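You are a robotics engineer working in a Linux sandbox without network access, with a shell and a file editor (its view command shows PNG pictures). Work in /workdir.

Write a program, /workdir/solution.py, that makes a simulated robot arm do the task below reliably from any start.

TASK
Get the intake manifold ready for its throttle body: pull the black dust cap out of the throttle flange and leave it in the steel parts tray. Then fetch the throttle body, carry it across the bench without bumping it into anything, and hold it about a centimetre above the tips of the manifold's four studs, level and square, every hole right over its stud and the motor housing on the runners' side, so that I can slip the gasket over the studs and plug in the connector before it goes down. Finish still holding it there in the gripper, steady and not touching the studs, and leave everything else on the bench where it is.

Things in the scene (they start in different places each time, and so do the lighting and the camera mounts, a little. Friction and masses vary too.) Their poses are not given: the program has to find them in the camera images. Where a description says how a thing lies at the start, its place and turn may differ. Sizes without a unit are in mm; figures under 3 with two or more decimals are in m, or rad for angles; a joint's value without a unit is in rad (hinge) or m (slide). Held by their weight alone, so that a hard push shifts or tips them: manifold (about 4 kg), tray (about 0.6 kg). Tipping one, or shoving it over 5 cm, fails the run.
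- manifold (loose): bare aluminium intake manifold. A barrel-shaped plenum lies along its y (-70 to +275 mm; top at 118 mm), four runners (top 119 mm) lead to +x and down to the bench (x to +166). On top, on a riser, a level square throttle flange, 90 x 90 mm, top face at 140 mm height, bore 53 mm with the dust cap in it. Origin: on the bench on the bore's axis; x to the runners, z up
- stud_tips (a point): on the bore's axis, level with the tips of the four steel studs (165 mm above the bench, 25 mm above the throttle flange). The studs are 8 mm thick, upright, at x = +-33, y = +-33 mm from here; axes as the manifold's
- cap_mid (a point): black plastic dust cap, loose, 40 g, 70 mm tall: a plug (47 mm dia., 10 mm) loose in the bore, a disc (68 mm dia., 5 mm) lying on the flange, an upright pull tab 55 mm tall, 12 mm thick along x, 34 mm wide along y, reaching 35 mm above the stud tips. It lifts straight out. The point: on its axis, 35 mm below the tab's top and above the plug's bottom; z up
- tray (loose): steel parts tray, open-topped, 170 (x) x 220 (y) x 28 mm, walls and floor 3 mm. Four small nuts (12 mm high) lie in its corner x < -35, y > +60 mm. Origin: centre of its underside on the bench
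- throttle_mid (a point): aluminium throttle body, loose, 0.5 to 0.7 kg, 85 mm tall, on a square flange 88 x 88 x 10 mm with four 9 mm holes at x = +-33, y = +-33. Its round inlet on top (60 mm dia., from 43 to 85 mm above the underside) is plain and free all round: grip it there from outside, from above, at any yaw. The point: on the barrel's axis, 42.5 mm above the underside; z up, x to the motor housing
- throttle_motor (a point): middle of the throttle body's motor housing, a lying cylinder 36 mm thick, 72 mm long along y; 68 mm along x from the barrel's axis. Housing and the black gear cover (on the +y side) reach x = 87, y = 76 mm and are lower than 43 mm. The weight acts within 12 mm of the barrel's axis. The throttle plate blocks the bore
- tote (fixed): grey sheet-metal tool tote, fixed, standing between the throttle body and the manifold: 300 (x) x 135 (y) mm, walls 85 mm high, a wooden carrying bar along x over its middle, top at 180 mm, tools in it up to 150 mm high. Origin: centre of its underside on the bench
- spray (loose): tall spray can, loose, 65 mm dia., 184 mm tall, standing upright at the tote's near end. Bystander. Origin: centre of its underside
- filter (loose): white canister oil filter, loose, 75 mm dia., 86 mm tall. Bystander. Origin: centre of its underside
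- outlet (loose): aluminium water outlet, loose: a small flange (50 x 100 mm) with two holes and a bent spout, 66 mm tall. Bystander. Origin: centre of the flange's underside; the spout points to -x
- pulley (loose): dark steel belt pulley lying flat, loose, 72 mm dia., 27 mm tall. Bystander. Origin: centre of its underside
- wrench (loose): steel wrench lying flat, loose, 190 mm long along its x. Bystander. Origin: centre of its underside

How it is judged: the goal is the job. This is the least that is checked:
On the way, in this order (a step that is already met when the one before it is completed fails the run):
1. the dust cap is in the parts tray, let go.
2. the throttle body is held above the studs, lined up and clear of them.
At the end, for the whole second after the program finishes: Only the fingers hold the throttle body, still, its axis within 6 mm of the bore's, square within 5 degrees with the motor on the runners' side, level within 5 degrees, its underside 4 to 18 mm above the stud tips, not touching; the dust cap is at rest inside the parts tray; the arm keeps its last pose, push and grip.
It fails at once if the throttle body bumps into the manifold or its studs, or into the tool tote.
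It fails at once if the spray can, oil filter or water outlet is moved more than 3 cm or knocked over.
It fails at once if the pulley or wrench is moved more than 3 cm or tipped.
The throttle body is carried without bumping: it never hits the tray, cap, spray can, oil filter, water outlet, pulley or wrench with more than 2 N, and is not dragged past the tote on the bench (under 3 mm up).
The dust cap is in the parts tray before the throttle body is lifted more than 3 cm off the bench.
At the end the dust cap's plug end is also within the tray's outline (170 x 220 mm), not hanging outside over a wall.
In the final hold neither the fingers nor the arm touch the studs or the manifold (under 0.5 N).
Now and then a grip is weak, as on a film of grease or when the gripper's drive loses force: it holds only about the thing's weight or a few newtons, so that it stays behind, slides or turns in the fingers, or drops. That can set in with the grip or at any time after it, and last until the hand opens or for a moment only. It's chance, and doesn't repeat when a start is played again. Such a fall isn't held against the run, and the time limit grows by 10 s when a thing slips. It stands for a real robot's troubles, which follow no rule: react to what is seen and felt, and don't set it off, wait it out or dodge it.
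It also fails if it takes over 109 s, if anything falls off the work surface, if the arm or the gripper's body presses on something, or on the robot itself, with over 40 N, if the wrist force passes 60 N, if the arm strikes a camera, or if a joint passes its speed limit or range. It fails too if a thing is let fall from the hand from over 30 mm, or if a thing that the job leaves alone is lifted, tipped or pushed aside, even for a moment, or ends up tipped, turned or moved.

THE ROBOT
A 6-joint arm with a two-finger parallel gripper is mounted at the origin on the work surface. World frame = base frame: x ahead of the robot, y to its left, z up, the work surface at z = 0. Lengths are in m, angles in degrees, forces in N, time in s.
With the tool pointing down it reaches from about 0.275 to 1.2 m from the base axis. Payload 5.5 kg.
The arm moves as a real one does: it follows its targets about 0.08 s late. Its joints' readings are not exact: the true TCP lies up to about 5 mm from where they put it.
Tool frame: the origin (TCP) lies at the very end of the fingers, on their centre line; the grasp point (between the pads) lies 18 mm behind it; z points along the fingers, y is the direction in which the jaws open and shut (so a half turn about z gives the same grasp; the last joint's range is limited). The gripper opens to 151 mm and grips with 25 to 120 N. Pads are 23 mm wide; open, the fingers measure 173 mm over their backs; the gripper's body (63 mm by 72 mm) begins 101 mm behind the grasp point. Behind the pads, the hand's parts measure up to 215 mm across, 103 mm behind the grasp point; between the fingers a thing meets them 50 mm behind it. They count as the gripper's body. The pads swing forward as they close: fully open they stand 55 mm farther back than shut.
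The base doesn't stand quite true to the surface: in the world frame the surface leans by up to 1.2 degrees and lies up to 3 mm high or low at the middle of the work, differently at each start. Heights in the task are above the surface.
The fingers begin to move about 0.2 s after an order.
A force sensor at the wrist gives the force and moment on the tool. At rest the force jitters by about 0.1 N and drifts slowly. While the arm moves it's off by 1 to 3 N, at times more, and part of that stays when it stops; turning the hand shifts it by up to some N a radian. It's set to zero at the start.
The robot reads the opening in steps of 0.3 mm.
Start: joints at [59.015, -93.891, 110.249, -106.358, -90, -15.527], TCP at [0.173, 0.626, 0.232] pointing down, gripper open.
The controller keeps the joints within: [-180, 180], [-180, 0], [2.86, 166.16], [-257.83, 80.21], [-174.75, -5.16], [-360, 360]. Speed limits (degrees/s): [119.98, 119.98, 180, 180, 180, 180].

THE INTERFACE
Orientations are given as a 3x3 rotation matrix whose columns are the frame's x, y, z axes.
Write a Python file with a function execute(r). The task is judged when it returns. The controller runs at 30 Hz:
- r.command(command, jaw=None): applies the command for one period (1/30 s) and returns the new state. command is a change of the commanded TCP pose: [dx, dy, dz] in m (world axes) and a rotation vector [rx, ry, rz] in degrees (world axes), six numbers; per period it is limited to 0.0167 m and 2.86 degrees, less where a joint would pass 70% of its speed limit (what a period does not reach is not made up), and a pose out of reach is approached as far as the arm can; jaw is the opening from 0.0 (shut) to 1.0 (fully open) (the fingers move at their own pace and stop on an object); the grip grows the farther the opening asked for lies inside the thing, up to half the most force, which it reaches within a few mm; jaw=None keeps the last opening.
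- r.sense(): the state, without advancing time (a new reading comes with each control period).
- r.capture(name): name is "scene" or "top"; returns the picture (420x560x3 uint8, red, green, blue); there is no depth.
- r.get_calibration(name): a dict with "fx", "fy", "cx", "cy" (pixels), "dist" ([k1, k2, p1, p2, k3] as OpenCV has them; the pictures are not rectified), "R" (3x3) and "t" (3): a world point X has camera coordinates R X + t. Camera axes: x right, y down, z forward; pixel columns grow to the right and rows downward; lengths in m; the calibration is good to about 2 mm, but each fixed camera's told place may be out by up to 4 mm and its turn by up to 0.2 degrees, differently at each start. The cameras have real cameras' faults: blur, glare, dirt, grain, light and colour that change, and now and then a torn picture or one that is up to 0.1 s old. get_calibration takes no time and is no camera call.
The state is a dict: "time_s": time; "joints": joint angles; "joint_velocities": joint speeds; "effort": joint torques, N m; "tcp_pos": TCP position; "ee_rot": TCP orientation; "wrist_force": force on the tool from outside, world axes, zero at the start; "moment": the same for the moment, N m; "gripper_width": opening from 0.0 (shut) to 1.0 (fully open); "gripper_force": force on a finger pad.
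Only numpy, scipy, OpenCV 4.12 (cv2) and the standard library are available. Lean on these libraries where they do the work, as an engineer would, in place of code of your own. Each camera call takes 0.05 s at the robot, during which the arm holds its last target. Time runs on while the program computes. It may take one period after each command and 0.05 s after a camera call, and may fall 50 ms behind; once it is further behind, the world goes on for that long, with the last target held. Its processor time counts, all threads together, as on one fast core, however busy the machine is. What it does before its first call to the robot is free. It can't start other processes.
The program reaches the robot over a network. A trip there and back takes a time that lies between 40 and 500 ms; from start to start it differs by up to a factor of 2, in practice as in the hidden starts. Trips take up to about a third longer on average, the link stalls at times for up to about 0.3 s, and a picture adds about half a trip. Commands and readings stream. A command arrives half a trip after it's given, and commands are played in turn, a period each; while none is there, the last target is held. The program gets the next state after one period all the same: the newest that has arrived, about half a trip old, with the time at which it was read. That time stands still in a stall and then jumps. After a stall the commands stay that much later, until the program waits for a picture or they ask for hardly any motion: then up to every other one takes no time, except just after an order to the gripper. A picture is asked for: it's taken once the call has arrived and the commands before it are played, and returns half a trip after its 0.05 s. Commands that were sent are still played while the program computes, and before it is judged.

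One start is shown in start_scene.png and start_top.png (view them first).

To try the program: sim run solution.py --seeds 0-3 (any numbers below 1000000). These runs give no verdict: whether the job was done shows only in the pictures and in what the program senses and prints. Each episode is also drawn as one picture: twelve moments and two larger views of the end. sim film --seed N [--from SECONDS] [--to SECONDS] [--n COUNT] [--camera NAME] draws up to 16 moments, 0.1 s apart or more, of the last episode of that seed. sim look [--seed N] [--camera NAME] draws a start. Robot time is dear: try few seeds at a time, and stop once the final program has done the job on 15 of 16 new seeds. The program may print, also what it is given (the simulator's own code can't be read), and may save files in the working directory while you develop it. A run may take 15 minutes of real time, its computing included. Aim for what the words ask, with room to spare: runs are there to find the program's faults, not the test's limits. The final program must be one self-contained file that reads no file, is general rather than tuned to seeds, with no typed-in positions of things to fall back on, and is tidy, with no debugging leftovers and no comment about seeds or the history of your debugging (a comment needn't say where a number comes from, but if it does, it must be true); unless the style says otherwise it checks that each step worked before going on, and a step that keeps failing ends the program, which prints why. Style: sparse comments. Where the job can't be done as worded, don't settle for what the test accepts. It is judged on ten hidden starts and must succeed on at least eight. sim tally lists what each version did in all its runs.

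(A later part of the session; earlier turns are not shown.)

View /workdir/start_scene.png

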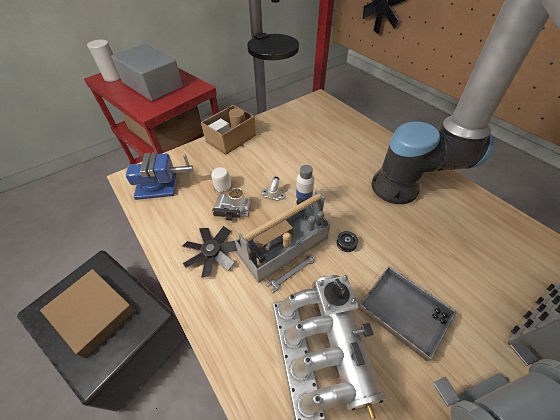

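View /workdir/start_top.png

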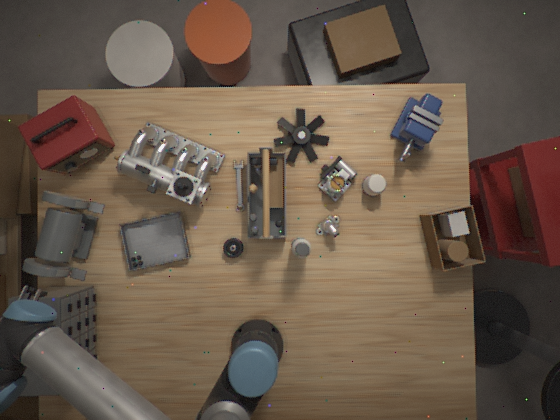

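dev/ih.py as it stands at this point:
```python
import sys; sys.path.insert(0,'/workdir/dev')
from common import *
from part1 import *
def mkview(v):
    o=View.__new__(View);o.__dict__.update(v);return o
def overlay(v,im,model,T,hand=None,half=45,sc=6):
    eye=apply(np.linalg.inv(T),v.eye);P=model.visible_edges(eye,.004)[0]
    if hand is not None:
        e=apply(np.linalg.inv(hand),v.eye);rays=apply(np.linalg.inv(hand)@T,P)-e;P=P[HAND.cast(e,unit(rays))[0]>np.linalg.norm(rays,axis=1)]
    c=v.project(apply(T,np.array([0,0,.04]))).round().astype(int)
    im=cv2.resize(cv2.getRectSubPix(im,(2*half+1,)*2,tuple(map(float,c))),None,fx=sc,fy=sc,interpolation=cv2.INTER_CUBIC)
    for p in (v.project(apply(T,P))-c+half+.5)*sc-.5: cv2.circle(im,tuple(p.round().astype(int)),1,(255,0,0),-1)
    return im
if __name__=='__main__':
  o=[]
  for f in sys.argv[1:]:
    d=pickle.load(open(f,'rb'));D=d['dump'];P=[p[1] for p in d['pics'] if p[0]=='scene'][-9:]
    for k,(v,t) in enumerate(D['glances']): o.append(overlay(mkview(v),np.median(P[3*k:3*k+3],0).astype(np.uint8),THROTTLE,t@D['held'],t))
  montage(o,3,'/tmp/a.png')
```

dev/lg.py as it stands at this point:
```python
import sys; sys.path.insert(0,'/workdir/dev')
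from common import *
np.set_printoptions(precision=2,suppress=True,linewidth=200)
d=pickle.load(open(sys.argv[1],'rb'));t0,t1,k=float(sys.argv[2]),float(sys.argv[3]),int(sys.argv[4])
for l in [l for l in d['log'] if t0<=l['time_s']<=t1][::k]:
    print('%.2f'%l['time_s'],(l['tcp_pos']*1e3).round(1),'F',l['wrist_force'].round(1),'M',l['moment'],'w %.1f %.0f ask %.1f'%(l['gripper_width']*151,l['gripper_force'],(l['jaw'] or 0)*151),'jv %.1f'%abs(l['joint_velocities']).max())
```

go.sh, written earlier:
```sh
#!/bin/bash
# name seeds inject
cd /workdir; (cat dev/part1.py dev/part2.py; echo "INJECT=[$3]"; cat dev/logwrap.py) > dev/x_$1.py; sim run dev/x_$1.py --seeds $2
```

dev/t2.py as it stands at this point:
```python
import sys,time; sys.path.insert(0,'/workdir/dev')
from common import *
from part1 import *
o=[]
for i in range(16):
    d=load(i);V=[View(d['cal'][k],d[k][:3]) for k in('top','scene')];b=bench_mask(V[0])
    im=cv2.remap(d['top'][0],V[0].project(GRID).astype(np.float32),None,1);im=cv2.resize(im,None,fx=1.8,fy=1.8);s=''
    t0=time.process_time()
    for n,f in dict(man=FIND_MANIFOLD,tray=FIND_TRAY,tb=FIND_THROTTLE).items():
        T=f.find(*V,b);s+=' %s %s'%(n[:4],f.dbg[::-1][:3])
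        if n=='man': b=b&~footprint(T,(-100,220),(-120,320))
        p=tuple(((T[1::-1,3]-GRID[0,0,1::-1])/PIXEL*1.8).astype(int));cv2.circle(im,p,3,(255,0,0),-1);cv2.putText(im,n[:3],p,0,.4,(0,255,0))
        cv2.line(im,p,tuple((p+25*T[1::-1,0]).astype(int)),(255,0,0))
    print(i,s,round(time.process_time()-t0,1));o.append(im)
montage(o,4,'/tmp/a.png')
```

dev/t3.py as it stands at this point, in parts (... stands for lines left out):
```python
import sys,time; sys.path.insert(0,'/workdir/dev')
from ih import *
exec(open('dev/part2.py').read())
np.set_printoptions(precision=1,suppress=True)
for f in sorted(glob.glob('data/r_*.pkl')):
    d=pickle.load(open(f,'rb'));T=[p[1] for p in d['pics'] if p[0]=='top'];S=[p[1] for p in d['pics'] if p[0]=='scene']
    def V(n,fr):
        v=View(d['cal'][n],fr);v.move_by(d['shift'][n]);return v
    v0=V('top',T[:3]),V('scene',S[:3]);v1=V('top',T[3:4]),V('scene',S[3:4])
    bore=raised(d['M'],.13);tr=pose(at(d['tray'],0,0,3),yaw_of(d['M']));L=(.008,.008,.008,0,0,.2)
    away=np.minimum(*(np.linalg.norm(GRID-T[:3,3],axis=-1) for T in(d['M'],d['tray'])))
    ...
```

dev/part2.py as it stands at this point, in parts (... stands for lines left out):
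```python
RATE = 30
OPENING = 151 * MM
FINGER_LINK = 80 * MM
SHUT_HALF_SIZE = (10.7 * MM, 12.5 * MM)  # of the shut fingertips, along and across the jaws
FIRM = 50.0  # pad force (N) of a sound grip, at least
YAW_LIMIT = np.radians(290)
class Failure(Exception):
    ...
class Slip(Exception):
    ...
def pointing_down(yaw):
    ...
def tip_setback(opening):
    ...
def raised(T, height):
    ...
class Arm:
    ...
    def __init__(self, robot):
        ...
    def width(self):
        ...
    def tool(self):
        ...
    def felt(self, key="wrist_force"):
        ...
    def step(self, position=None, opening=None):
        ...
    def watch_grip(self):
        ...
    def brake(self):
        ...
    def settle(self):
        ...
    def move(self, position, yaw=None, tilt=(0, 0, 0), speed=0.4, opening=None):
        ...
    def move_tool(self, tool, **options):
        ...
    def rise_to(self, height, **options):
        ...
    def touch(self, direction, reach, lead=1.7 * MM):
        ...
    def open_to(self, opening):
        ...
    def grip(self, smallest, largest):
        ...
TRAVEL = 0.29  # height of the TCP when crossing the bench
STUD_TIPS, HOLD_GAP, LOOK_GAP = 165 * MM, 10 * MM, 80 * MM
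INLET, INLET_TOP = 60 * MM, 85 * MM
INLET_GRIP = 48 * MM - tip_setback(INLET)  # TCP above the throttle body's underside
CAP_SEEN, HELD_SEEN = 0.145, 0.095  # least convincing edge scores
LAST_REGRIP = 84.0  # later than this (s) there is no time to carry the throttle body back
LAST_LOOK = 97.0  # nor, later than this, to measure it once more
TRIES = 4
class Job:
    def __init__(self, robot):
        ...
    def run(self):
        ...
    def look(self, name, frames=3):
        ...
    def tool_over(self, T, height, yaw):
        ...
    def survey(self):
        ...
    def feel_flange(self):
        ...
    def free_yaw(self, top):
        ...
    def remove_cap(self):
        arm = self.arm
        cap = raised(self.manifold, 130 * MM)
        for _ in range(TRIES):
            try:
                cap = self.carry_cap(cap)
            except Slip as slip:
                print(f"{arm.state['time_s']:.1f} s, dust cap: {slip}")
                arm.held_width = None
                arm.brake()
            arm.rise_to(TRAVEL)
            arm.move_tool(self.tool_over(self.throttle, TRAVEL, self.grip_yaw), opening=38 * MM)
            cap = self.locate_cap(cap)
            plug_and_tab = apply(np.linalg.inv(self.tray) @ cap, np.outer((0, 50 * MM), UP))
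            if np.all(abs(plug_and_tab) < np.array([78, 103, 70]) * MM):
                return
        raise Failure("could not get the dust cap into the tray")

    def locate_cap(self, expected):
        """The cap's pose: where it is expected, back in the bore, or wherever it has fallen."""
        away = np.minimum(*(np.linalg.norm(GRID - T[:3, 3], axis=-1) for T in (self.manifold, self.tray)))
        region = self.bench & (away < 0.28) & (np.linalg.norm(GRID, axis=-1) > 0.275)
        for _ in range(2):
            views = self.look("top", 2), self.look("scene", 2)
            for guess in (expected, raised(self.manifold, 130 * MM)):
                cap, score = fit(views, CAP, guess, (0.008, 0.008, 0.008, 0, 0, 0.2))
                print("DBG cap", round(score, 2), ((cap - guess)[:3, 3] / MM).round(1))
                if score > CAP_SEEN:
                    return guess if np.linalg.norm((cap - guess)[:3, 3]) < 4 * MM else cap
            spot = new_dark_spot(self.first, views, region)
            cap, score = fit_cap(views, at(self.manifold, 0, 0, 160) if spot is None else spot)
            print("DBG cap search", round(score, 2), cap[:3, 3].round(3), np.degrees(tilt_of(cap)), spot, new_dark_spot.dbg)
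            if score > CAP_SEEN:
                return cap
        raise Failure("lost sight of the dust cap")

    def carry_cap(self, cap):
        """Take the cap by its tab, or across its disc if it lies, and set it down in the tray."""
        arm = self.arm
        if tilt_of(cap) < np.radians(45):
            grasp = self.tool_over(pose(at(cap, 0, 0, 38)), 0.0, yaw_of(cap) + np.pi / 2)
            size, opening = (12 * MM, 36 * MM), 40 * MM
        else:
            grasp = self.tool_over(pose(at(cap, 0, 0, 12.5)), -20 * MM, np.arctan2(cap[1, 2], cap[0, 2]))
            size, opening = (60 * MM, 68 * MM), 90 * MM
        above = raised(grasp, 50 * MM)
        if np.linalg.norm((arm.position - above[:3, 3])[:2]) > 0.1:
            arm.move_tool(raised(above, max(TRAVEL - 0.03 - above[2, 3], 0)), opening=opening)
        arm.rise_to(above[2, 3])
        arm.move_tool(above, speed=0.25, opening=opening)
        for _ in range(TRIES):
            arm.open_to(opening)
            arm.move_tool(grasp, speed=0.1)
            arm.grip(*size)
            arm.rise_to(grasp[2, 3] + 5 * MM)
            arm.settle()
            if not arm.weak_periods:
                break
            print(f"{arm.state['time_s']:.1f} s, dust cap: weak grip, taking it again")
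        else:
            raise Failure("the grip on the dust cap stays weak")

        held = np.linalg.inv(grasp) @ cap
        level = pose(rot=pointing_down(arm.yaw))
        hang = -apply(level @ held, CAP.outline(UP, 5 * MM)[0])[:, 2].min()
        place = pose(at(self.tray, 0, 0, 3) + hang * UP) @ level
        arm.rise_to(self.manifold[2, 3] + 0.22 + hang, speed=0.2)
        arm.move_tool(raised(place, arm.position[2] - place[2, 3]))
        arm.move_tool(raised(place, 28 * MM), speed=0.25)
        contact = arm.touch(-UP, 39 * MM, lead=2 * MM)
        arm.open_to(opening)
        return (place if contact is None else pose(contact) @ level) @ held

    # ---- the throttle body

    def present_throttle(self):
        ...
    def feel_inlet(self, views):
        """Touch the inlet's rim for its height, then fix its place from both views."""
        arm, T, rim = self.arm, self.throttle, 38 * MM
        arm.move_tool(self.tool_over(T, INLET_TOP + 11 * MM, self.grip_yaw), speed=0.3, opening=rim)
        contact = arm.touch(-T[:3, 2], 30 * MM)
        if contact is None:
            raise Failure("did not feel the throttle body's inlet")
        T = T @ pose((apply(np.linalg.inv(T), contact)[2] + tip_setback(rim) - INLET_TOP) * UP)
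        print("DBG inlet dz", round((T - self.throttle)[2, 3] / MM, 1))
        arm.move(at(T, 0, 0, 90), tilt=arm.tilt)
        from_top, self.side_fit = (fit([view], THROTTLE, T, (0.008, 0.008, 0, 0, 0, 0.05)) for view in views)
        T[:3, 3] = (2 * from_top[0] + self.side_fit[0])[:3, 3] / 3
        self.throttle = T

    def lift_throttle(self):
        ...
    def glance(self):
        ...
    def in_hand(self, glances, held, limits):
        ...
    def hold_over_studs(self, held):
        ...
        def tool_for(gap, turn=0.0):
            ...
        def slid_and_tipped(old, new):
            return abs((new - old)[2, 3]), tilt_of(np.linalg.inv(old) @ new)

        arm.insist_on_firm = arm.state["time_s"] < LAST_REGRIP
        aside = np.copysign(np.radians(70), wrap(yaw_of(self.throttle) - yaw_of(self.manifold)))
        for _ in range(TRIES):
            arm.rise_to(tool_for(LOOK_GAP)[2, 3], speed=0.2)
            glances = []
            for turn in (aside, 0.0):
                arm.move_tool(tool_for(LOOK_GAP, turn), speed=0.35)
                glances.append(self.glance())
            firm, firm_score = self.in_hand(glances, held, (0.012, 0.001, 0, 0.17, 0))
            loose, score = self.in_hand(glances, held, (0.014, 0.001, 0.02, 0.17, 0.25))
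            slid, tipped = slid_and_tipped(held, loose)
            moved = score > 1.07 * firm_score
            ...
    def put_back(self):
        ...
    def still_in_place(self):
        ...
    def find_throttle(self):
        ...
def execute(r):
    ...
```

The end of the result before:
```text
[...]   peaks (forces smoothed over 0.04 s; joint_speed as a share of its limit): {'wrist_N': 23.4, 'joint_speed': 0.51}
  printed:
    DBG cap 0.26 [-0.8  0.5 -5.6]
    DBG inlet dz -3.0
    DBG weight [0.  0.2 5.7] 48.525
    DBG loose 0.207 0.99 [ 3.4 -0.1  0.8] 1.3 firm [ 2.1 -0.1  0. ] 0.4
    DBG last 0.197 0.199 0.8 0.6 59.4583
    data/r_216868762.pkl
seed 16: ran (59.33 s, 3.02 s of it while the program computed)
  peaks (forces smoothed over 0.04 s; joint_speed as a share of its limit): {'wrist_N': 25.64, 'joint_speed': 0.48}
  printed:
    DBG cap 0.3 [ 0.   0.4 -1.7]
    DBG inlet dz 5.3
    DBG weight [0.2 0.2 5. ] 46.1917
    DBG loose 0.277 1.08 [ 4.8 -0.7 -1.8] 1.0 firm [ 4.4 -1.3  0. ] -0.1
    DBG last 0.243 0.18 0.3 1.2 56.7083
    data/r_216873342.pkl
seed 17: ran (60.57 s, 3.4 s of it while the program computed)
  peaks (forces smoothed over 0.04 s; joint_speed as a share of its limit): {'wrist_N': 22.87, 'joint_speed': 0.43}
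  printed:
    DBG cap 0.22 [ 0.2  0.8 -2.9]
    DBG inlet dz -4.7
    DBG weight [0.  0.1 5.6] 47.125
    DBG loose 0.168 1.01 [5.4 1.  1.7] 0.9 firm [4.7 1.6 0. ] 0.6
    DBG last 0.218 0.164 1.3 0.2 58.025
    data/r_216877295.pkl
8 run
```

```bash
cd /workdir; cat > dev/t5.py <<'E'
import sys,time; sys.path.insert(0,'/workdir/dev')
from ih import *
exec(open('dev/part2.py').read())
np.set_printoptions(precision=1,suppress=True);o=[]
for f in sorted(glob.glob('data/r_*.pkl')):
    d=pickle.load(open(f,'rb'));D=d['dump']
    if not D or 'held' not in D:continue
    L=d['log'];i=[k for k,l in enumerate(L) if l['gripper_force']>50 and l['gripper_width']>.3][0]
    j=i
    while L[j]['gripper_force']>0.2 or np.linalg.norm(L[j]['moment']-L[i-25]['moment'])>.15:j-=1
    R=L[i]['ee_rot'];ac=(D['held']-D['first'])[0,3]/MM;F=(L[j+1]['moment']-L[i-25]['moment']);Fd=np.array([-F[1],F[0],0])
    e=np.sign(Fd@R[:,1])*max(L[j+1]['gripper_width']*151-60.5,0)/2
    print(f,'yaw %4.0f across %.1f jaw %.1f'%(np.degrees(yaw_of(R)),ac,e),'world',(R@[ac,e,0])[:2],'tb yaw %4.0f'%np.degrees(yaw_of(d['tb'])),[s[:2]/MM for s in d['shift'].values()])
    if f>'data/r_2167':
        v,t=D['glances'][2];im=np.median([p[1] for p in d['pics'][-3:]],0).astype(np.uint8);o.append(overlay(mkview(v),im,THROTTLE,d['M']@pose(.175*UP),t,sc=5))
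montage(o,4,'/tmp/a.png')
E
python3 dev/t5.py
```

View /tmp/a.png

```text
data/r_215509597.pkl yaw   85 across 4.0 jaw 0.4 world [0.7 3.9] tb yaw   48 [array([-7.6, -5. ]), array([ 1.8, -0.7])]
data/r_215509628.pkl yaw  115 across 4.8 jaw -0.1 world [-2.1  4.3] tb yaw   30 [array([-3.4, -0.3]), array([-2.1, -2.3])]
data/r_215509652.pkl yaw  -10 across 0.0 jaw -0.0 world [0. 0.] tb yaw  -45 [array([-8.2, -3.1]), array([-0.6, -6.4])]
data/r_215645014.pkl yaw   85 across 4.0 jaw 0.4 world [0.7 3.9] tb yaw   48 [array([-7.6, -5. ]), array([ 1.9, -0.7])]
data/r_215760367.pkl yaw  115 across 4.9 jaw -0.1 world [-2.1  4.4] tb yaw   30 [array([-3.4, -0.3]), array([-2.1, -2.3])]
data/r_215760413.pkl yaw  -10 across 0.1 jaw -1.0 world [0.3 1. ] tb yaw -160 [array([-3.2, -5. ]), array([ 2.2, -0.8])]
data/r_216336995.pkl yaw   50 across 3.6 jaw -0.0 world [2.3 2.8] tb yaw  -14 [array([-3.9, -1.2]), array([-3.7, -3.4])]
data/r_216783070.pkl yaw  110 across 4.5 jaw 1.1 world [-0.5  4.6] tb yaw -132 [array([-0.3, -2.2]), array([ 0.9, -1.3])]
data/r_216783077.pkl yaw  115 across 3.7 jaw 1.4 world [-0.3  3.9] tb yaw   82 [array([-10. ,  -8.6]), array([-1. , -2.9])]
data/r_216783132.pkl yaw   75 across 4.4 jaw -1.1 world [0.  4.5] tb yaw    3 [array([-1.8, -6.3]), array([-2.2, -3.3])]
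data/r_216783150.pkl yaw  140 across 2.3 jaw 1.9 world [-0.5  2.9] tb yaw  102 [array([-4. , -5.4]), array([-4.4, -5.9])]
data/r_216861622.pkl yaw  140 across 4.4 jaw 3.6 world [-1.   5.6] tb yaw  130 [array([-2.2, -7.7]), array([-1.2, -6. ])]
data/r_216868762.pkl yaw  135 across 2.1 jaw 1.1 world [-0.7  2.3] tb yaw   71 [array([-3.1, -6.2]), array([-1.2, -3.1])]
data/r_216873342.pkl yaw  110 across 4.8 jaw 0.4 world [-1.3  4.7] tb yaw   34 [array([ 0.6, -0.1]), array([-5.2, -6.6])]
data/r_216877295.pkl yaw  125 across 4.7 jaw 0.0 world [-2.7  3.8] tb yaw -104 [array([ 2.5, -8.6]), array([-5.6, -2.3])]
```

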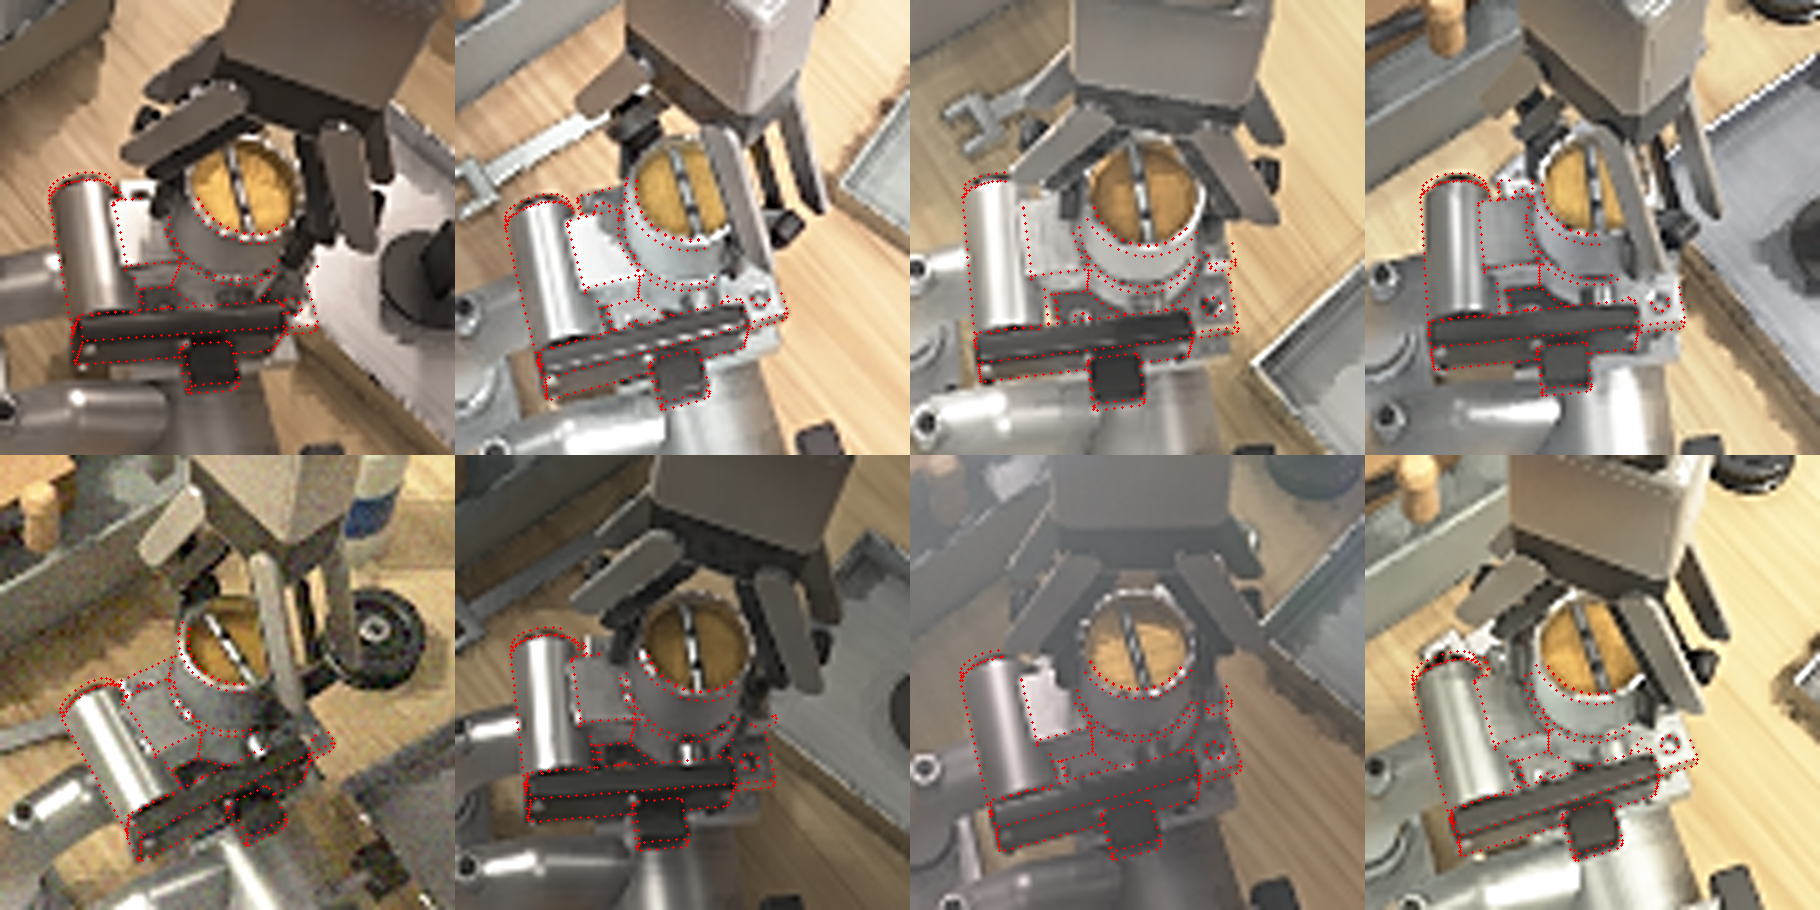

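```bash
cd /workdir; python3 - <<'E'
s=open('dev/part2.py').read()
s=s.replace('''        T[:3, 3] = (2 * from_top[0] + self.side_fit[0])[:3, 3] / 3
''','''        # What both cameras' corrections share is mostly the arm's own error, which turns with its base.
        shared = np.mean(list(self.shift.values()), axis=0)
        swing = np.arctan2(T[1, 3], T[0, 3]) - np.arctan2(self.manifold[1, 3], self.manifold[0, 3])
        T[:3, 3] = (2 * from_top[0] + self.side_fit[0])[:3, 3] / 3 + apply(pose(yaw=swing), shared) - shared
''')
s=s.replace("moved = score > 1.07 * firm_score","moved = score > 1.07 * firm_score and (slid > 3 * MM or tipped > np.radians(2))")
s=s.replace("return abs((new - old)[2, 3]), tilt_of","return (new - old)[2, 3], tilt_of")
open('dev/part2.py','w').write(s)
E
dev/go.sh a 7 "('cap','drop',.003,0),('tb','drop',0,.0105)];Job.still_in_place=lambda s:False;[" | grep -v drawn; dev/go.sh b 18 "('cap','drop',0,.045),('tb',2,.1,0)"| grep -v drawn
```

```text
seed 7: ran (111.08 s, 5.97 s of it while the program computed)
  peaks (forces smoothed over 0.04 s; joint_speed as a share of its limit): {'wrist_N': 20.09, 'joint_speed': 0.53}
  printed:
    INJECT ('cap', 'drop', 0.003, 0) 28.8667
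    29.9 s, dust cap: it left the fingers
    DBG cap 0.07 [ 8.8  2.  -1.9]
    DBG cap 0.07 [ 8.8  2.  -1.9]
    DBG cap search 0.32 [0.339 0.311 0.042] 109.77490741339135 [0.325 0.325 0.02 ] 0.6541328127705002
    DBG inlet dz -5.8
    DBG weight [ 0.1 -0.2  6.4] 47.0417
    INJECT ('tb', 'drop', 0, 0.0105) 47.475
    48.3 s, throttle body: the grip went weak
    48.5 s, throttle body: it left the fingers
    DBG found 0.003962414879105314 [ 0.547 -0.393 -0.003] 0.7256070555183045
    DBG inlet dz -2.1
    DBG weight [0.4 0.1 3.7] 71.8083
    71.8 s, throttle body: the grip does not bear it
    DBG found 0.003962414879105314 [ 0.547 -0.393 -0.003] 0.9786090384895264
    DBG inlet dz -2.0
    DBG weight [-0.1 -0.1  6.5] 96.45
    DBG loose 0.259 1.03 [-1.5  0.1  0.4] 1.8 firm [ 0.6 -0.   0. ] -0.0
    DBG last 0.257 0.223 0.3 1.2 108.0167
    data/r_217018687.pkl
1 run
seed 18: stopped at 34.88 s: the force at the wrist passed 60 N (34.88 s, 3.53 s of it while the program computed)
  peaks (forces smoothed over 0.04 s; joint_speed as a share of its limit): {'wrist_N': 67.54, 'joint_speed': 0.35}
  printed:
    INJECT ('cap', 'drop', 0, 0.045) 25.5583
    26.5 s, dust cap: it left the fingers
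    DBG cap 0.12 [ 3.9 -4.4 10.8]
    DBG cap 0.12 [ 3.9 -4.4 10.8]
    DBG cap search 0.2 [0.626 0.148 0.139] 88.81776050820059 [0.62  0.135 0.15 ] 0.6330099556685325
1 run
```

```bash
cd /workdir; sim film --seed 18 --from 25.5 --to 34.8 --n 12; ls -t pics | head -3; python3 dev/lg.py data/r_217018687.pkl 70.5 72 3
```

```bash
cd /workdir; cp pics/$(ls -t pics | grep 'film.*_18' | head -1) /tmp/a.png
```

View /tmp/a.png

```text
picture: /workdir/pics/part_1_18.png
part_1_18.png
film_42_18.png
film_41_7.png
70.51 [ 544.  -392.1   36.7] F [ 0.2 -0.5 -0.3] M [ 0.    0.02 -0.01] w 73.1 0 ask 53.1 jv 0.1
70.61 [ 544.  -392.1   36.7] F [ 0.2 -0.3 -0.5] M [ 0.01  0.01 -0.  ] w 68.7 0 ask 48.6 jv 0.1
70.71 [ 544.  -392.1   36.7] F [ 0.2 -0.5 -0.5] M [ 0.01  0.01 -0.  ] w 64.1 0 ask 45.0 jv 0.1
70.81 [ 544.2 -392.3   36.8] F [-2.6  2.   8.4] M [0.93 0.92 0.  ] w 59.9 9 ask 45.0 jv 0.6
70.91 [ 544.4 -392.5   37.3] F [-0.5  0.8  8.4] M [ 0.66  0.57 -0.  ] w 58.4 62 ask 45.0 jv 0.1
70.99 [ 544.4 -392.5   37.3] F [-0.4  1.   8.6] M [0.7  0.58 0.  ] w 58.4 62 ask 45.0 jv 0.1
71.11 [ 544.4 -392.5   37.3] F [-0.1  0.9  8.6] M [ 0.7   0.57 -0.01] w 58.4 62 ask 45.0 jv 0.1
71.21 [ 544.4 -392.5   37.3] F [-0.2  1.   8.6] M [ 0.7   0.56 -0.  ] w 58.4 62 ask 45.0 jv 0.1
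71.31 [ 544.4 -392.5   37.3] F [ 0.4 -0.   5.7] M [ 0.28  0.2  -0.  ] w 58.4 62 ask 45.0 jv 0.2
71.41 [ 543.7 -391.7   38. ] F [-0.1  0.3 -8. ] M [ 0.14  0.04 -0.01] w 58.4 65 ask 45.0 jv 3.9
71.51 [ 543.6 -391.6   41.8] F [ 2.3  1.1 -3.7] M [ 0.08 -0.71 -0.01] w 58.4 63 ask 45.0 jv 3.9
71.61 [ 543.8 -391.8   45.4] F [-0.4 -0.  -3.3] M [0.19 0.25 0.01] w 58.1 63 ask 45.0 jv 2.2
71.70 [ 543.8 -391.9   46.3] F [-0.2 -0.4 -4.3] M [0.   0.1  0.01] w 58.1 63 ask 45.0 jv 0.3
71.81 [ 543.8 -391.8   46.4] F [ 0.  -0.8 -4. ] M [-0.08  0.01  0.  ] w 58.1 63 ask 45.0 jv 0.1
71.91 [ 543.8 -391.8   46.4] F [ 0.1 -0.8 -3.8] M [-0.05  0.03  0.  ] w 58.1 63 ask 45.0 jv 0.1
```

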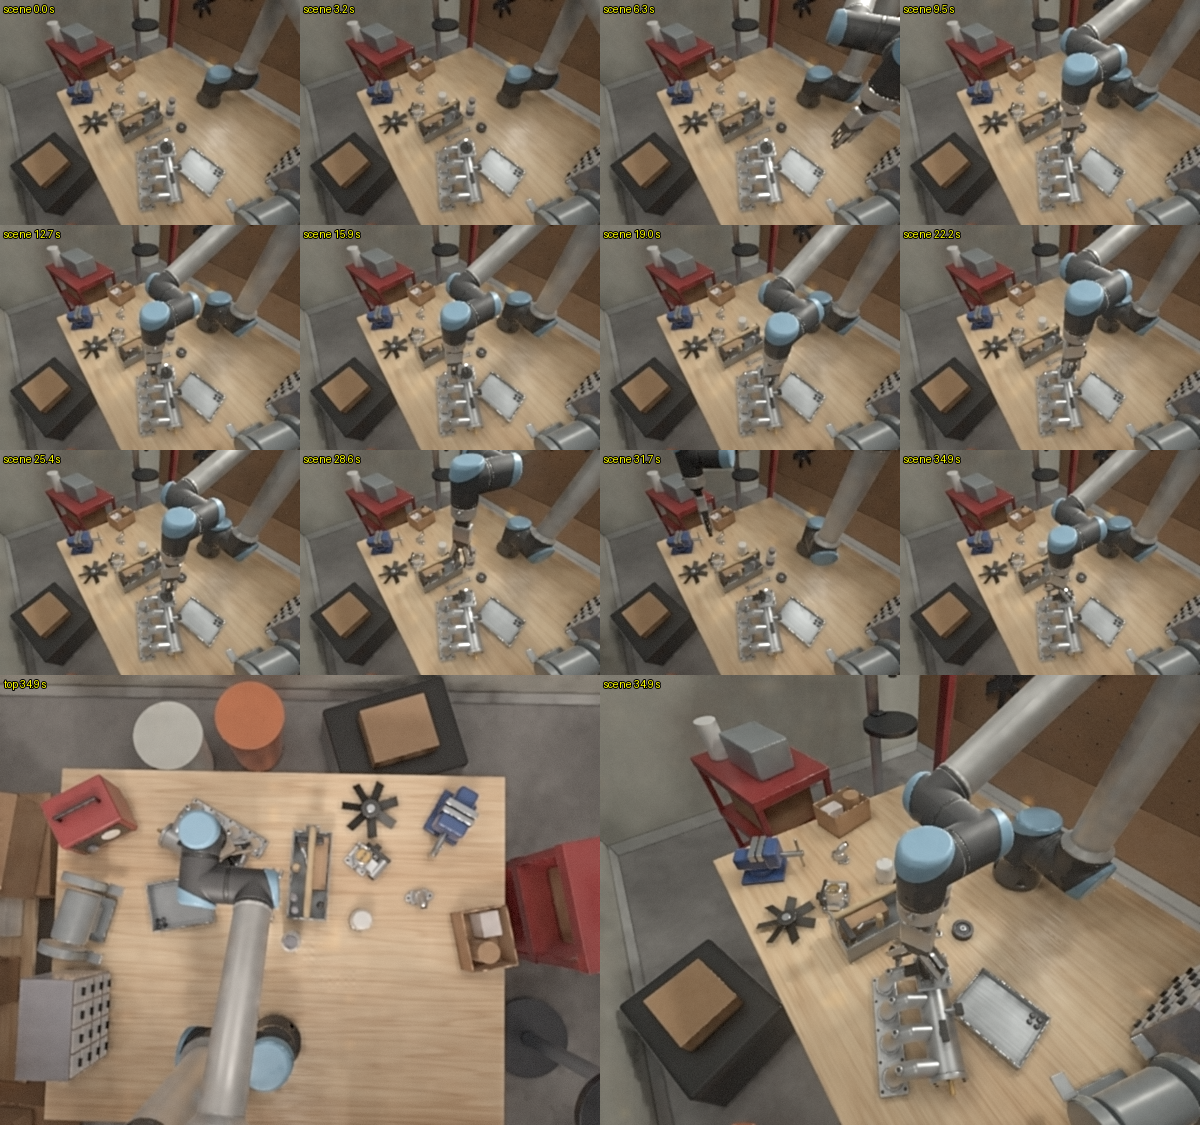

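```bash
cd /workdir; python3 - <<'E'
s=open('dev/part2.py').read()
a=s.index("    def carry_cap");b=s.index("        held = np.linalg.inv(grasp) @ cap")
s=s[:a]+'''    def carry_cap(self, cap):
        """Take the cap by its tab, standing or lying, and set it down in the tray."""
        arm, opening = self.arm, 46 * MM
        if tilt_of(cap) < np.radians(45):
            grasp = self.tool_over(pose(at(cap, 0, 0, 38)), 0.0, yaw_of(cap) + np.pi / 2)
        else:
            grasp = self.tool_over(pose(at(cap, 0, 0, 50)), -9 * MM, np.arctan2(cap[1, 2], cap[0, 2]))
        above = raised(grasp, 42 * MM)
        if np.linalg.norm((arm.position - above[:3, 3])[:2]) > 0.1:
            arm.move_tool(raised(above, TRAVEL - above[2, 3]), opening=opening)
        if cap is not self.cap_in_bore:
            # A fallen cap may lie among other things, so feel the way down to it.
            if grasp[2, 3] > self.manifold[2, 3] + 0.08:
                above[2, 3] = max(above[2, 3], self.manifold[2, 3] + STUD_TIPS + 8 * MM)
            arm.move_tool(above, speed=0.25)
            contact = arm.touch(-UP, above[2, 3] - grasp[2, 3], lead=2 * MM)
            if contact is not None:
                grasp[2, 3] = contact[2] + 4 * MM
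        else:
            arm.rise_to(above[2, 3])
            arm.move_tool(above, speed=0.25, opening=opening)
        for _ in range(TRIES):
            arm.open_to(opening)
            arm.move_tool(grasp, speed=0.1)
            arm.grip(12 * MM, 36 * MM)
            arm.rise_to(grasp[2, 3] + 5 * MM)
            arm.settle()
            if not arm.weak_periods:
                break
            print(f"{arm.state['time_s']:.1f} s, dust cap: weak grip, taking it again")
        else:
            raise Failure("the grip on the dust cap stays weak")

'''+s[b:]
s=s.replace("cap = raised(self.manifold, 130 * MM)","cap = self.cap_in_bore = raised(self.manifold, 130 * MM)").replace("(expected, raised(self.manifold, 130 * MM))","(expected, self.cap_in_bore)")
s=s.replace("[2] < 3.8","[2] < 4.0")
open('dev/part2.py','w').write(s)
E
dev/go.sh b 18 "('cap','drop',0,.045),('tb',2,.1,0)"| grep -v drawn; dev/go.sh a 19 "('cap','drop',0,.08)" | grep -v drawn
```

```text
seed 18: ran (84.04 s, 3.83 s of it while the program computed)
  peaks (forces smoothed over 0.04 s; joint_speed as a share of its limit): {'wrist_N': 27.51, 'joint_speed': 0.42}
  printed:
    INJECT ('cap', 'drop', 0, 0.045) 25.3083
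    26.3 s, dust cap: it left the fingers
    DBG cap 0.14 [ 6.  -5.1 10.8]
    DBG cap 0.14 [ 6.  -5.1 10.8]
    DBG cap search 0.31 [0.593 0.154 0.17 ] 127.9355821902181 [0.62  0.135 0.15 ] 0.6474722175888604
    36.9 s, dust cap: the fingers did not close on it
    DBG cap 0.21 [-5.5  0.  -3.5]
    DBG cap 0.2 [ 1.1 -1.7 -0.1]
    DBG inlet dz -0.7
    DBG weight [-0.2 -0.1  6.3] 71.8667
    INJECT ('tb', 2, 0.1, 0) 74.5917
    DBG loose 0.186 1.2 [ 6.7 -0.5  6.2] 3.1 firm [ 6.  -0.1  0. ] 0.6
    DBG last 0.21 0.158 2.8 2.4 81.5667
    data/r_217301855.pkl
1 run
seed 19: ran (79.38 s, 3.62 s of it while the program computed)
  peaks (forces smoothed over 0.04 s; joint_speed as a share of its limit): {'wrist_N': 12.7, 'joint_speed': 0.54}
  printed:
    INJECT ('cap', 'drop', 0, 0.08) 29.4917
    30.6 s, dust cap: it left the fingers
    DBG cap 0.07 [-2.8  8.3 -2.5]
    DBG cap 0.07 [-2.8  8.3 -2.5]
    DBG cap search 0.28 [0.434 0.297 0.014] 114.62490386493477 [0.45  0.265 0.015] 0.6518293017441673
    44.4 s, dust cap: the fingers did not close on it
    DBG cap 0.26 [2.8 0.4 4.7]
    58.3 s, dust cap: the fingers did not close on it
    DBG cap 0.26 [0. 0. 0.]
    72.3 s, dust cap: the fingers did not close on it
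    DBG cap 0.26 [ 0.1 -0.1 -1.6]
    Stopped: Failure('could not get the dust cap into the tray')
    data/r_217408536.pkl
1 run
```

```bash
cd /workdir; cat > dev/t6.py <<'E'
import sys,time; sys.path.insert(0,'/workdir/dev')
from ih import *
exec(open('dev/part2.py').read())
o=[]
for f in sys.argv[1:]:
    d=pickle.load(open(f,'rb'));T=[p[1] for p in d['pics'] if p[0]=='top'];S=[p[1] for p in d['pics'] if p[0]=='scene']
    def V(n,fr):
        v=View(d['cal'][n],fr);v.move_by(d['shift'][n]);return v
    v0=V('top',T[:3]),V('scene',S[:3])
    for k in(3,5):
        v1=V('top',T[k:k+2]),V('scene',S[k:k+2])
        away=np.minimum(*(np.linalg.norm(GRID-T[:3,3],axis=-1) for T in(d['M'],d['tray'])))
        sp=new_dark_spot(v0,v1,bench_mask(v0[0])&(away<.28)&(np.linalg.norm(GRID,axis=-1)>.275));c,s=fit_cap(v1,sp);print(c.round(3),s)
        o+=[overlay(v,I[k],CAP,c,half=30,sc=8) for v,I in zip(v1,(T,S))]
montage(o,4,'/tmp/a.png')
E
python3 dev/t6.py data/r_217301855.pkl data/r_217408536.pkl; python3 dev/lg.py data/r_217408536.pkl 37.5 44.5 8; python3 dev/lg.py data/r_217301855.pkl 33 37 8;python3 dev/lg.py data/r_217301855.pkl 74.9 75.5 1; python3 dev/ih.py data/r_217301855.pkl >/dev/null; cp /tmp/a.png /tmp/b.png; python3 dev/t6.py data/r_217301855.pkl data/r_217408536.pkl >/dev/null
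```

View /tmp/a.png

View /tmp/b.png

```text
[[-0.263  0.733  0.627  0.593]
 [ 0.613  0.629 -0.478  0.154]
 [-0.745  0.259 -0.615  0.17 ]
 [ 0.     0.     0.     1.   ]] 0.3051113035323716
[[-0.901 -0.164  0.401  0.597]
 [ 0.369  0.194  0.909  0.119]
 [-0.227  0.967 -0.114  0.155]
 [ 0.     0.     0.     1.   ]] 0.2074572800896119
[[ 0.987 -0.071  0.143  0.434]
 [ 0.099 -0.429 -0.898  0.297]
 [ 0.125  0.9   -0.417  0.014]
 [ 0.     0.     0.     1.   ]] 0.2759304968880562
[[ 0.98  -0.136  0.149  0.437]
 [ 0.076 -0.434 -0.898  0.297]
 [ 0.187  0.891 -0.415  0.02 ]
 [ 0.     0.     0.     1.   ]] 0.2528788332286981
37.50 [ 374.6 -369.4  291.6] F [ 0.3 -0.6  0.1] M [-0.12  0.04  0.01] w 45.9 0 ask 46.0 jv 23.3
37.76 [ 379.7 -321.9  291.4] F [-0.5 -1.  -0.4] M [-0.12  0.03  0.  ] w 45.9 0 ask 46.0 jv 43.0
38.02 [ 388.1 -245.7  291.3] F [-1.  -1.   0.2] M [-0.06  0.03  0.01] w 45.9 0 ask 46.0 jv 65.1
38.30 [ 398.7 -147.5  291.1] F [-0.7 -0.5 -0.9] M [-0.01  0.02 -0.01] w 45.9 0 ask 46.0 jv 85.8
38.57 [409.9 -43.8 290.9] F [ 0.3 -0.9  0.2] M [ 0.03  0.02 -0.  ] w 45.9 0 ask 46.0 jv 97.2
38.83 [420.6  57.3 290.6] F [ 0.1 -0.1  0. ] M [0.07 0.01 0.  ] w 45.9 0 ask 46.0 jv 91.9
39.09 [429.6 142.6 290.4] F [ 0.6  0.2 -0.2] M [ 0.11  0.01 -0.  ] w 45.9 0 ask 46.0 jv 72.7
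39.37 [436.7 210.3 290.1] F [-1.1 -0.2 -0.2] M [0.14 0.01 0.  ] w 45.9 0 ask 46.0 jv 45.2
39.63 [440.5 246.  290. ] F [-0.5  0.4 -0.4] M [ 0.15  0.   -0.  ] w 45.9 0 ask 46.0 jv 16.5
39.90 [441.3 252.  286.7] F [ 0.1 -0.4  0.8] M [ 0.01  0.02 -0.01] w 45.9 0 ask 46.0 jv 5.7
40.17 [441.4 252.  257.2] F [-0.3 -0.9  0.6] M [ 0.    0.02 -0.  ] w 45.9 0 ask 46.0 jv 17.7
40.42 [441.3 252.  205.1] F [-0.6  0.4  0. ] M [0.01 0.02 0.  ] w 45.9 0 ask 46.0 jv 26.7
40.70 [441.3 252.  137.9] F [-0.6  0.3  0.2] M [0.   0.02 0.  ] w 45.9 0 ask 46.0 jv 30.8
40.97 [441.1 251.9  77.5] F [ 0.2  0.3 -0.6] M [0.01 0.02 0.  ] w 45.9 0 ask 46.0 jv 26.8
41.23 [441.  251.9  37.1] F [-0.3 -0.4 -0.8] M [ 0.02  0.   -0.01] w 45.9 0 ask 46.0 jv 14.4
41.50 [440.9 251.9  25.6] F [-0.2 -0.3  0. ] M [ 0.01  0.01 -0.  ] w 45.9 0 ask 46.0 jv 0.4
41.77 [441.1 252.   25.7] F [-0.1 -0.  -0.1] M [ 0.01  0.02 -0.01] w 45.9 0 ask 46.0 jv 0.1
42.03 [441.2 252.   25. ] F [-0.1 -0.1  0.4] M [0.03 0.   0.  ] w 45.9 0 ask 46.0 jv 1.2
42.30 [441.6 252.1  24. ] F [-1.1  0.4  7.2] M [0.29 0.18 0.03] w 45.9 3 ask 46.0 jv 0.8
42.57 [441.3 252.   26.4] F [-0.1 -0.3 -0.4] M [-0.    0.03 -0.  ] w 45.9 0 ask 36.9 jv 3.8
42.83 [441.1 252.   28.3] F [-0.1 -0.1  0.1] M [ 0.01  0.02 -0.  ] w 44.9 0 ask 24.9 jv 0.1
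43.10 [441.1 252.   28.3] F [ 0.1 -0.3 -0.1] M [ 0.01  0.01 -0.  ] w 32.9 0 ask 12.9 jv 0.1
43.37 [441.1 252.   28.3] F [ 0.  -0.2  0. ] M [0.   0.01 0.  ] w 21.0 0 ask 0.9 jv 0.1
43.63 [441.1 252.   28.3] F [-0.1 -0.1  0.1] M [0.01 0.01 0.  ] w 9.1 0 ask 0.0 jv 0.1
43.90 [441.1 252.   28.3] F [-0.1 -0.2  0.1] M [ 0.01  0.02 -0.  ] w 0.0 0 ask 0.0 jv 0.1
44.17 [441.1 252.   28.3] F [-0.  -0.2  0. ] M [-0.    0.01 -0.  ] w 0.0 0 ask 0.0 jv 0.1
44.43 [441.1 252.   28.3] F [-0.3 -0.1  0.1] M [ 0.    0.02 -0.01] w 0.0 0 ask 0.0 jv 0.1
33.01 [625.2 100.1 290.2] F [ 0.2 -0.4 -0.3] M [ 0.21  0.03 -0.02] w 45.9 0 ask 46.0 jv 31.7
33.27 [623.9 129.8 289.9] F [0.6 0.7 0.7] M [ 0.17  0.05 -0.03] w 45.9 0 ask 46.0 jv 3.1
33.54 [624.4 130.3 260.5] F [1.1 0.2 0.6] M [ 0.01  0.03 -0.03] w 45.9 0 ask 46.0 jv 22.3
33.80 [623.8 130.4 200.1] F [ 1.1  0.1 -1. ] M [ 0.01  0.03 -0.03] w 45.9 0 ask 46.0 jv 21.9
34.08 [624.6 130.3 175.2] F [3.3 0.1 6.4] M [ 0.29 -1.07 -0.08] w 45.9 3 ask 46.0 jv 0.6
34.34 [624.7 130.3 175.3] F [3.  0.  5.7] M [ 0.24 -0.93 -0.07] w 45.9 2 ask 46.0 jv 0.0
34.61 [625.1 130.3 174.1] F [ 4.2 -0.3 10. ] M [ 0.27 -1.48 -0.1 ] w 45.9 4 ask 46.0 jv 1.1
34.88 [624.6 130.3 175.4] F [ 1.3 -0.3  0.8] M [ 0.04 -0.23 -0.03] w 45.9 1 ask 42.9 jv 3.3
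35.13 [624.  130.3 178.4] F [ 0.7 -0.3 -0.1] M [-0.01  0.02 -0.02] w 45.9 0 ask 30.9 jv 0.1
35.41 [624.5 130.4 178.9] F [4.3 1.2 4.5] M [ 0.75 -1.39 -0.01] w 34.8 6 ask 18.9 jv 0.4
35.67 [624.  130.4 178.5] F [ 0.7 -0.2 -0.2] M [ 0.02  0.02 -0.03] w 22.6 0 ask 6.9 jv 0.3
35.93 [623.9 130.3 178.4] F [0.9 0.2 0.2] M [ 0.02 -0.03 -0.03] w 10.9 0 ask 0.0 jv 0.1
36.21 [623.9 130.3 178.4] F [ 1.1 -0.1  0.1] M [ 0.02 -0.02 -0.03] w 0.0 0 ask 0.0 jv 0.1
36.47 [623.9 130.3 178.4] F [1.  0.1 0.3] M [ 0.01 -0.01 -0.03] w 0.0 0 ask 0.0 jv 0.1
36.73 [623.9 130.4 178.4] F [ 0.8  0.  -0.1] M [ 0.01 -0.02 -0.03] w 0.0 0 ask 0.0 jv 0.1
74.90 [613.7 -88.4 288.1] F [ 0.8  0.2 -6. ] M [ 0.04 -0.01  0.  ] w 58.4 65 ask 45.0 jv 28.1
74.93 [612.2 -77.  288.1] F [ 0.8  1.3 -6.4] M [ 0.06 -0.01 -0.  ] w 58.4 65 ask 45.0 jv 28.7
74.97 [610.7 -65.5 288. ] F [ 0.1  0.9 -6.4] M [ 0.07  0.08 -0.  ] w 59.6 18 ask 45.0 jv 29.1
75.00 [609.2 -54.1 288.1] F [ 0.   0.8 -2.1] M [ 0.08  0.06 -0.  ] w 60.2 0 ask 45.0 jv 29.6
75.03 [607.8 -42.7 288.3] F [ -0.5  -1.8 -17.1] M [-0.43 -0.01  0.  ] w 59.1 28 ask 45.0 jv 29.8
75.06 [606.5 -34.  288. ] F [-1.   0.2 -8. ] M [ 0.1   0.29 -0.01] w 57.8 68 ask 45.0 jv 30.1
75.10 [604.6 -19.8 288. ] F [ 0.3  0.3 -7.6] M [ 0.12 -0.03 -0.01] w 57.8 68 ask 45.0 jv 30.4
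75.13 [603.2  -8.6 288. ] F [ 1.3  0.4 -7.5] M [ 0.14 -0.01 -0.  ] w 57.8 68 ask 45.0 jv 30.3
75.16 [602.1  -0.3 288. ] F [ 0.5  0.7 -6.6] M [ 0.15  0.01 -0.  ] w 57.8 68 ask 45.0 jv 30.3
75.19 [600.6  10.7 288. ] F [ 0.8  1.2 -6.8] M [ 0.16  0.01 -0.  ] w 57.8 68 ask 45.0 jv 30.3
75.23 [598.9  24.2 288. ] F [ 0.9  0.5 -6.9] M [ 0.17  0.01 -0.02] w 57.8 68 ask 45.0 jv 29.8
75.27 [597.5  34.8 288. ] F [ 0.2  0.5 -6.5] M [0.19 0.02 0.  ] w 57.8 68 ask 45.0 jv 29.5
75.30 [596.1  45.1 288. ] F [ 0.4  1.3 -6.9] M [ 0.21  0.03 -0.01] w 57.8 68 ask 45.0 jv 29.0
75.33 [594.8  55.1 288. ] F [ 0.   1.3 -6.4] M [0.22 0.02 0.  ] w 57.8 68 ask 45.0 jv 28.3
75.37 [593.5  64.9 288. ] F [-0.2  1.1 -7.1] M [0.23 0.03 0.  ] w 57.8 68 ask 45.0 jv 27.6
75.40 [592.2  74.3 288. ] F [ 0.  -0.  -6.7] M [ 0.23  0.02 -0.01] w 57.8 68 ask 45.0 jv 26.9
75.43 [591.   83.4 288. ] F [ 0.6  0.2 -6.4] M [0.24 0.03 0.  ] w 57.8 68 ask 45.0 jv 26.0
75.47 [589.9  92.1 288. ] F [ 0.5  0.8 -6.1] M [ 0.26  0.03 -0.01] w 57.8 68 ask 45.0 jv 24.9
75.50 [588.8 100.5 288. ] F [-0.2  1.  -5.6] M [ 0.27  0.04 -0.  ] w 57.8 68 ask 45.0 jv 24.0
```

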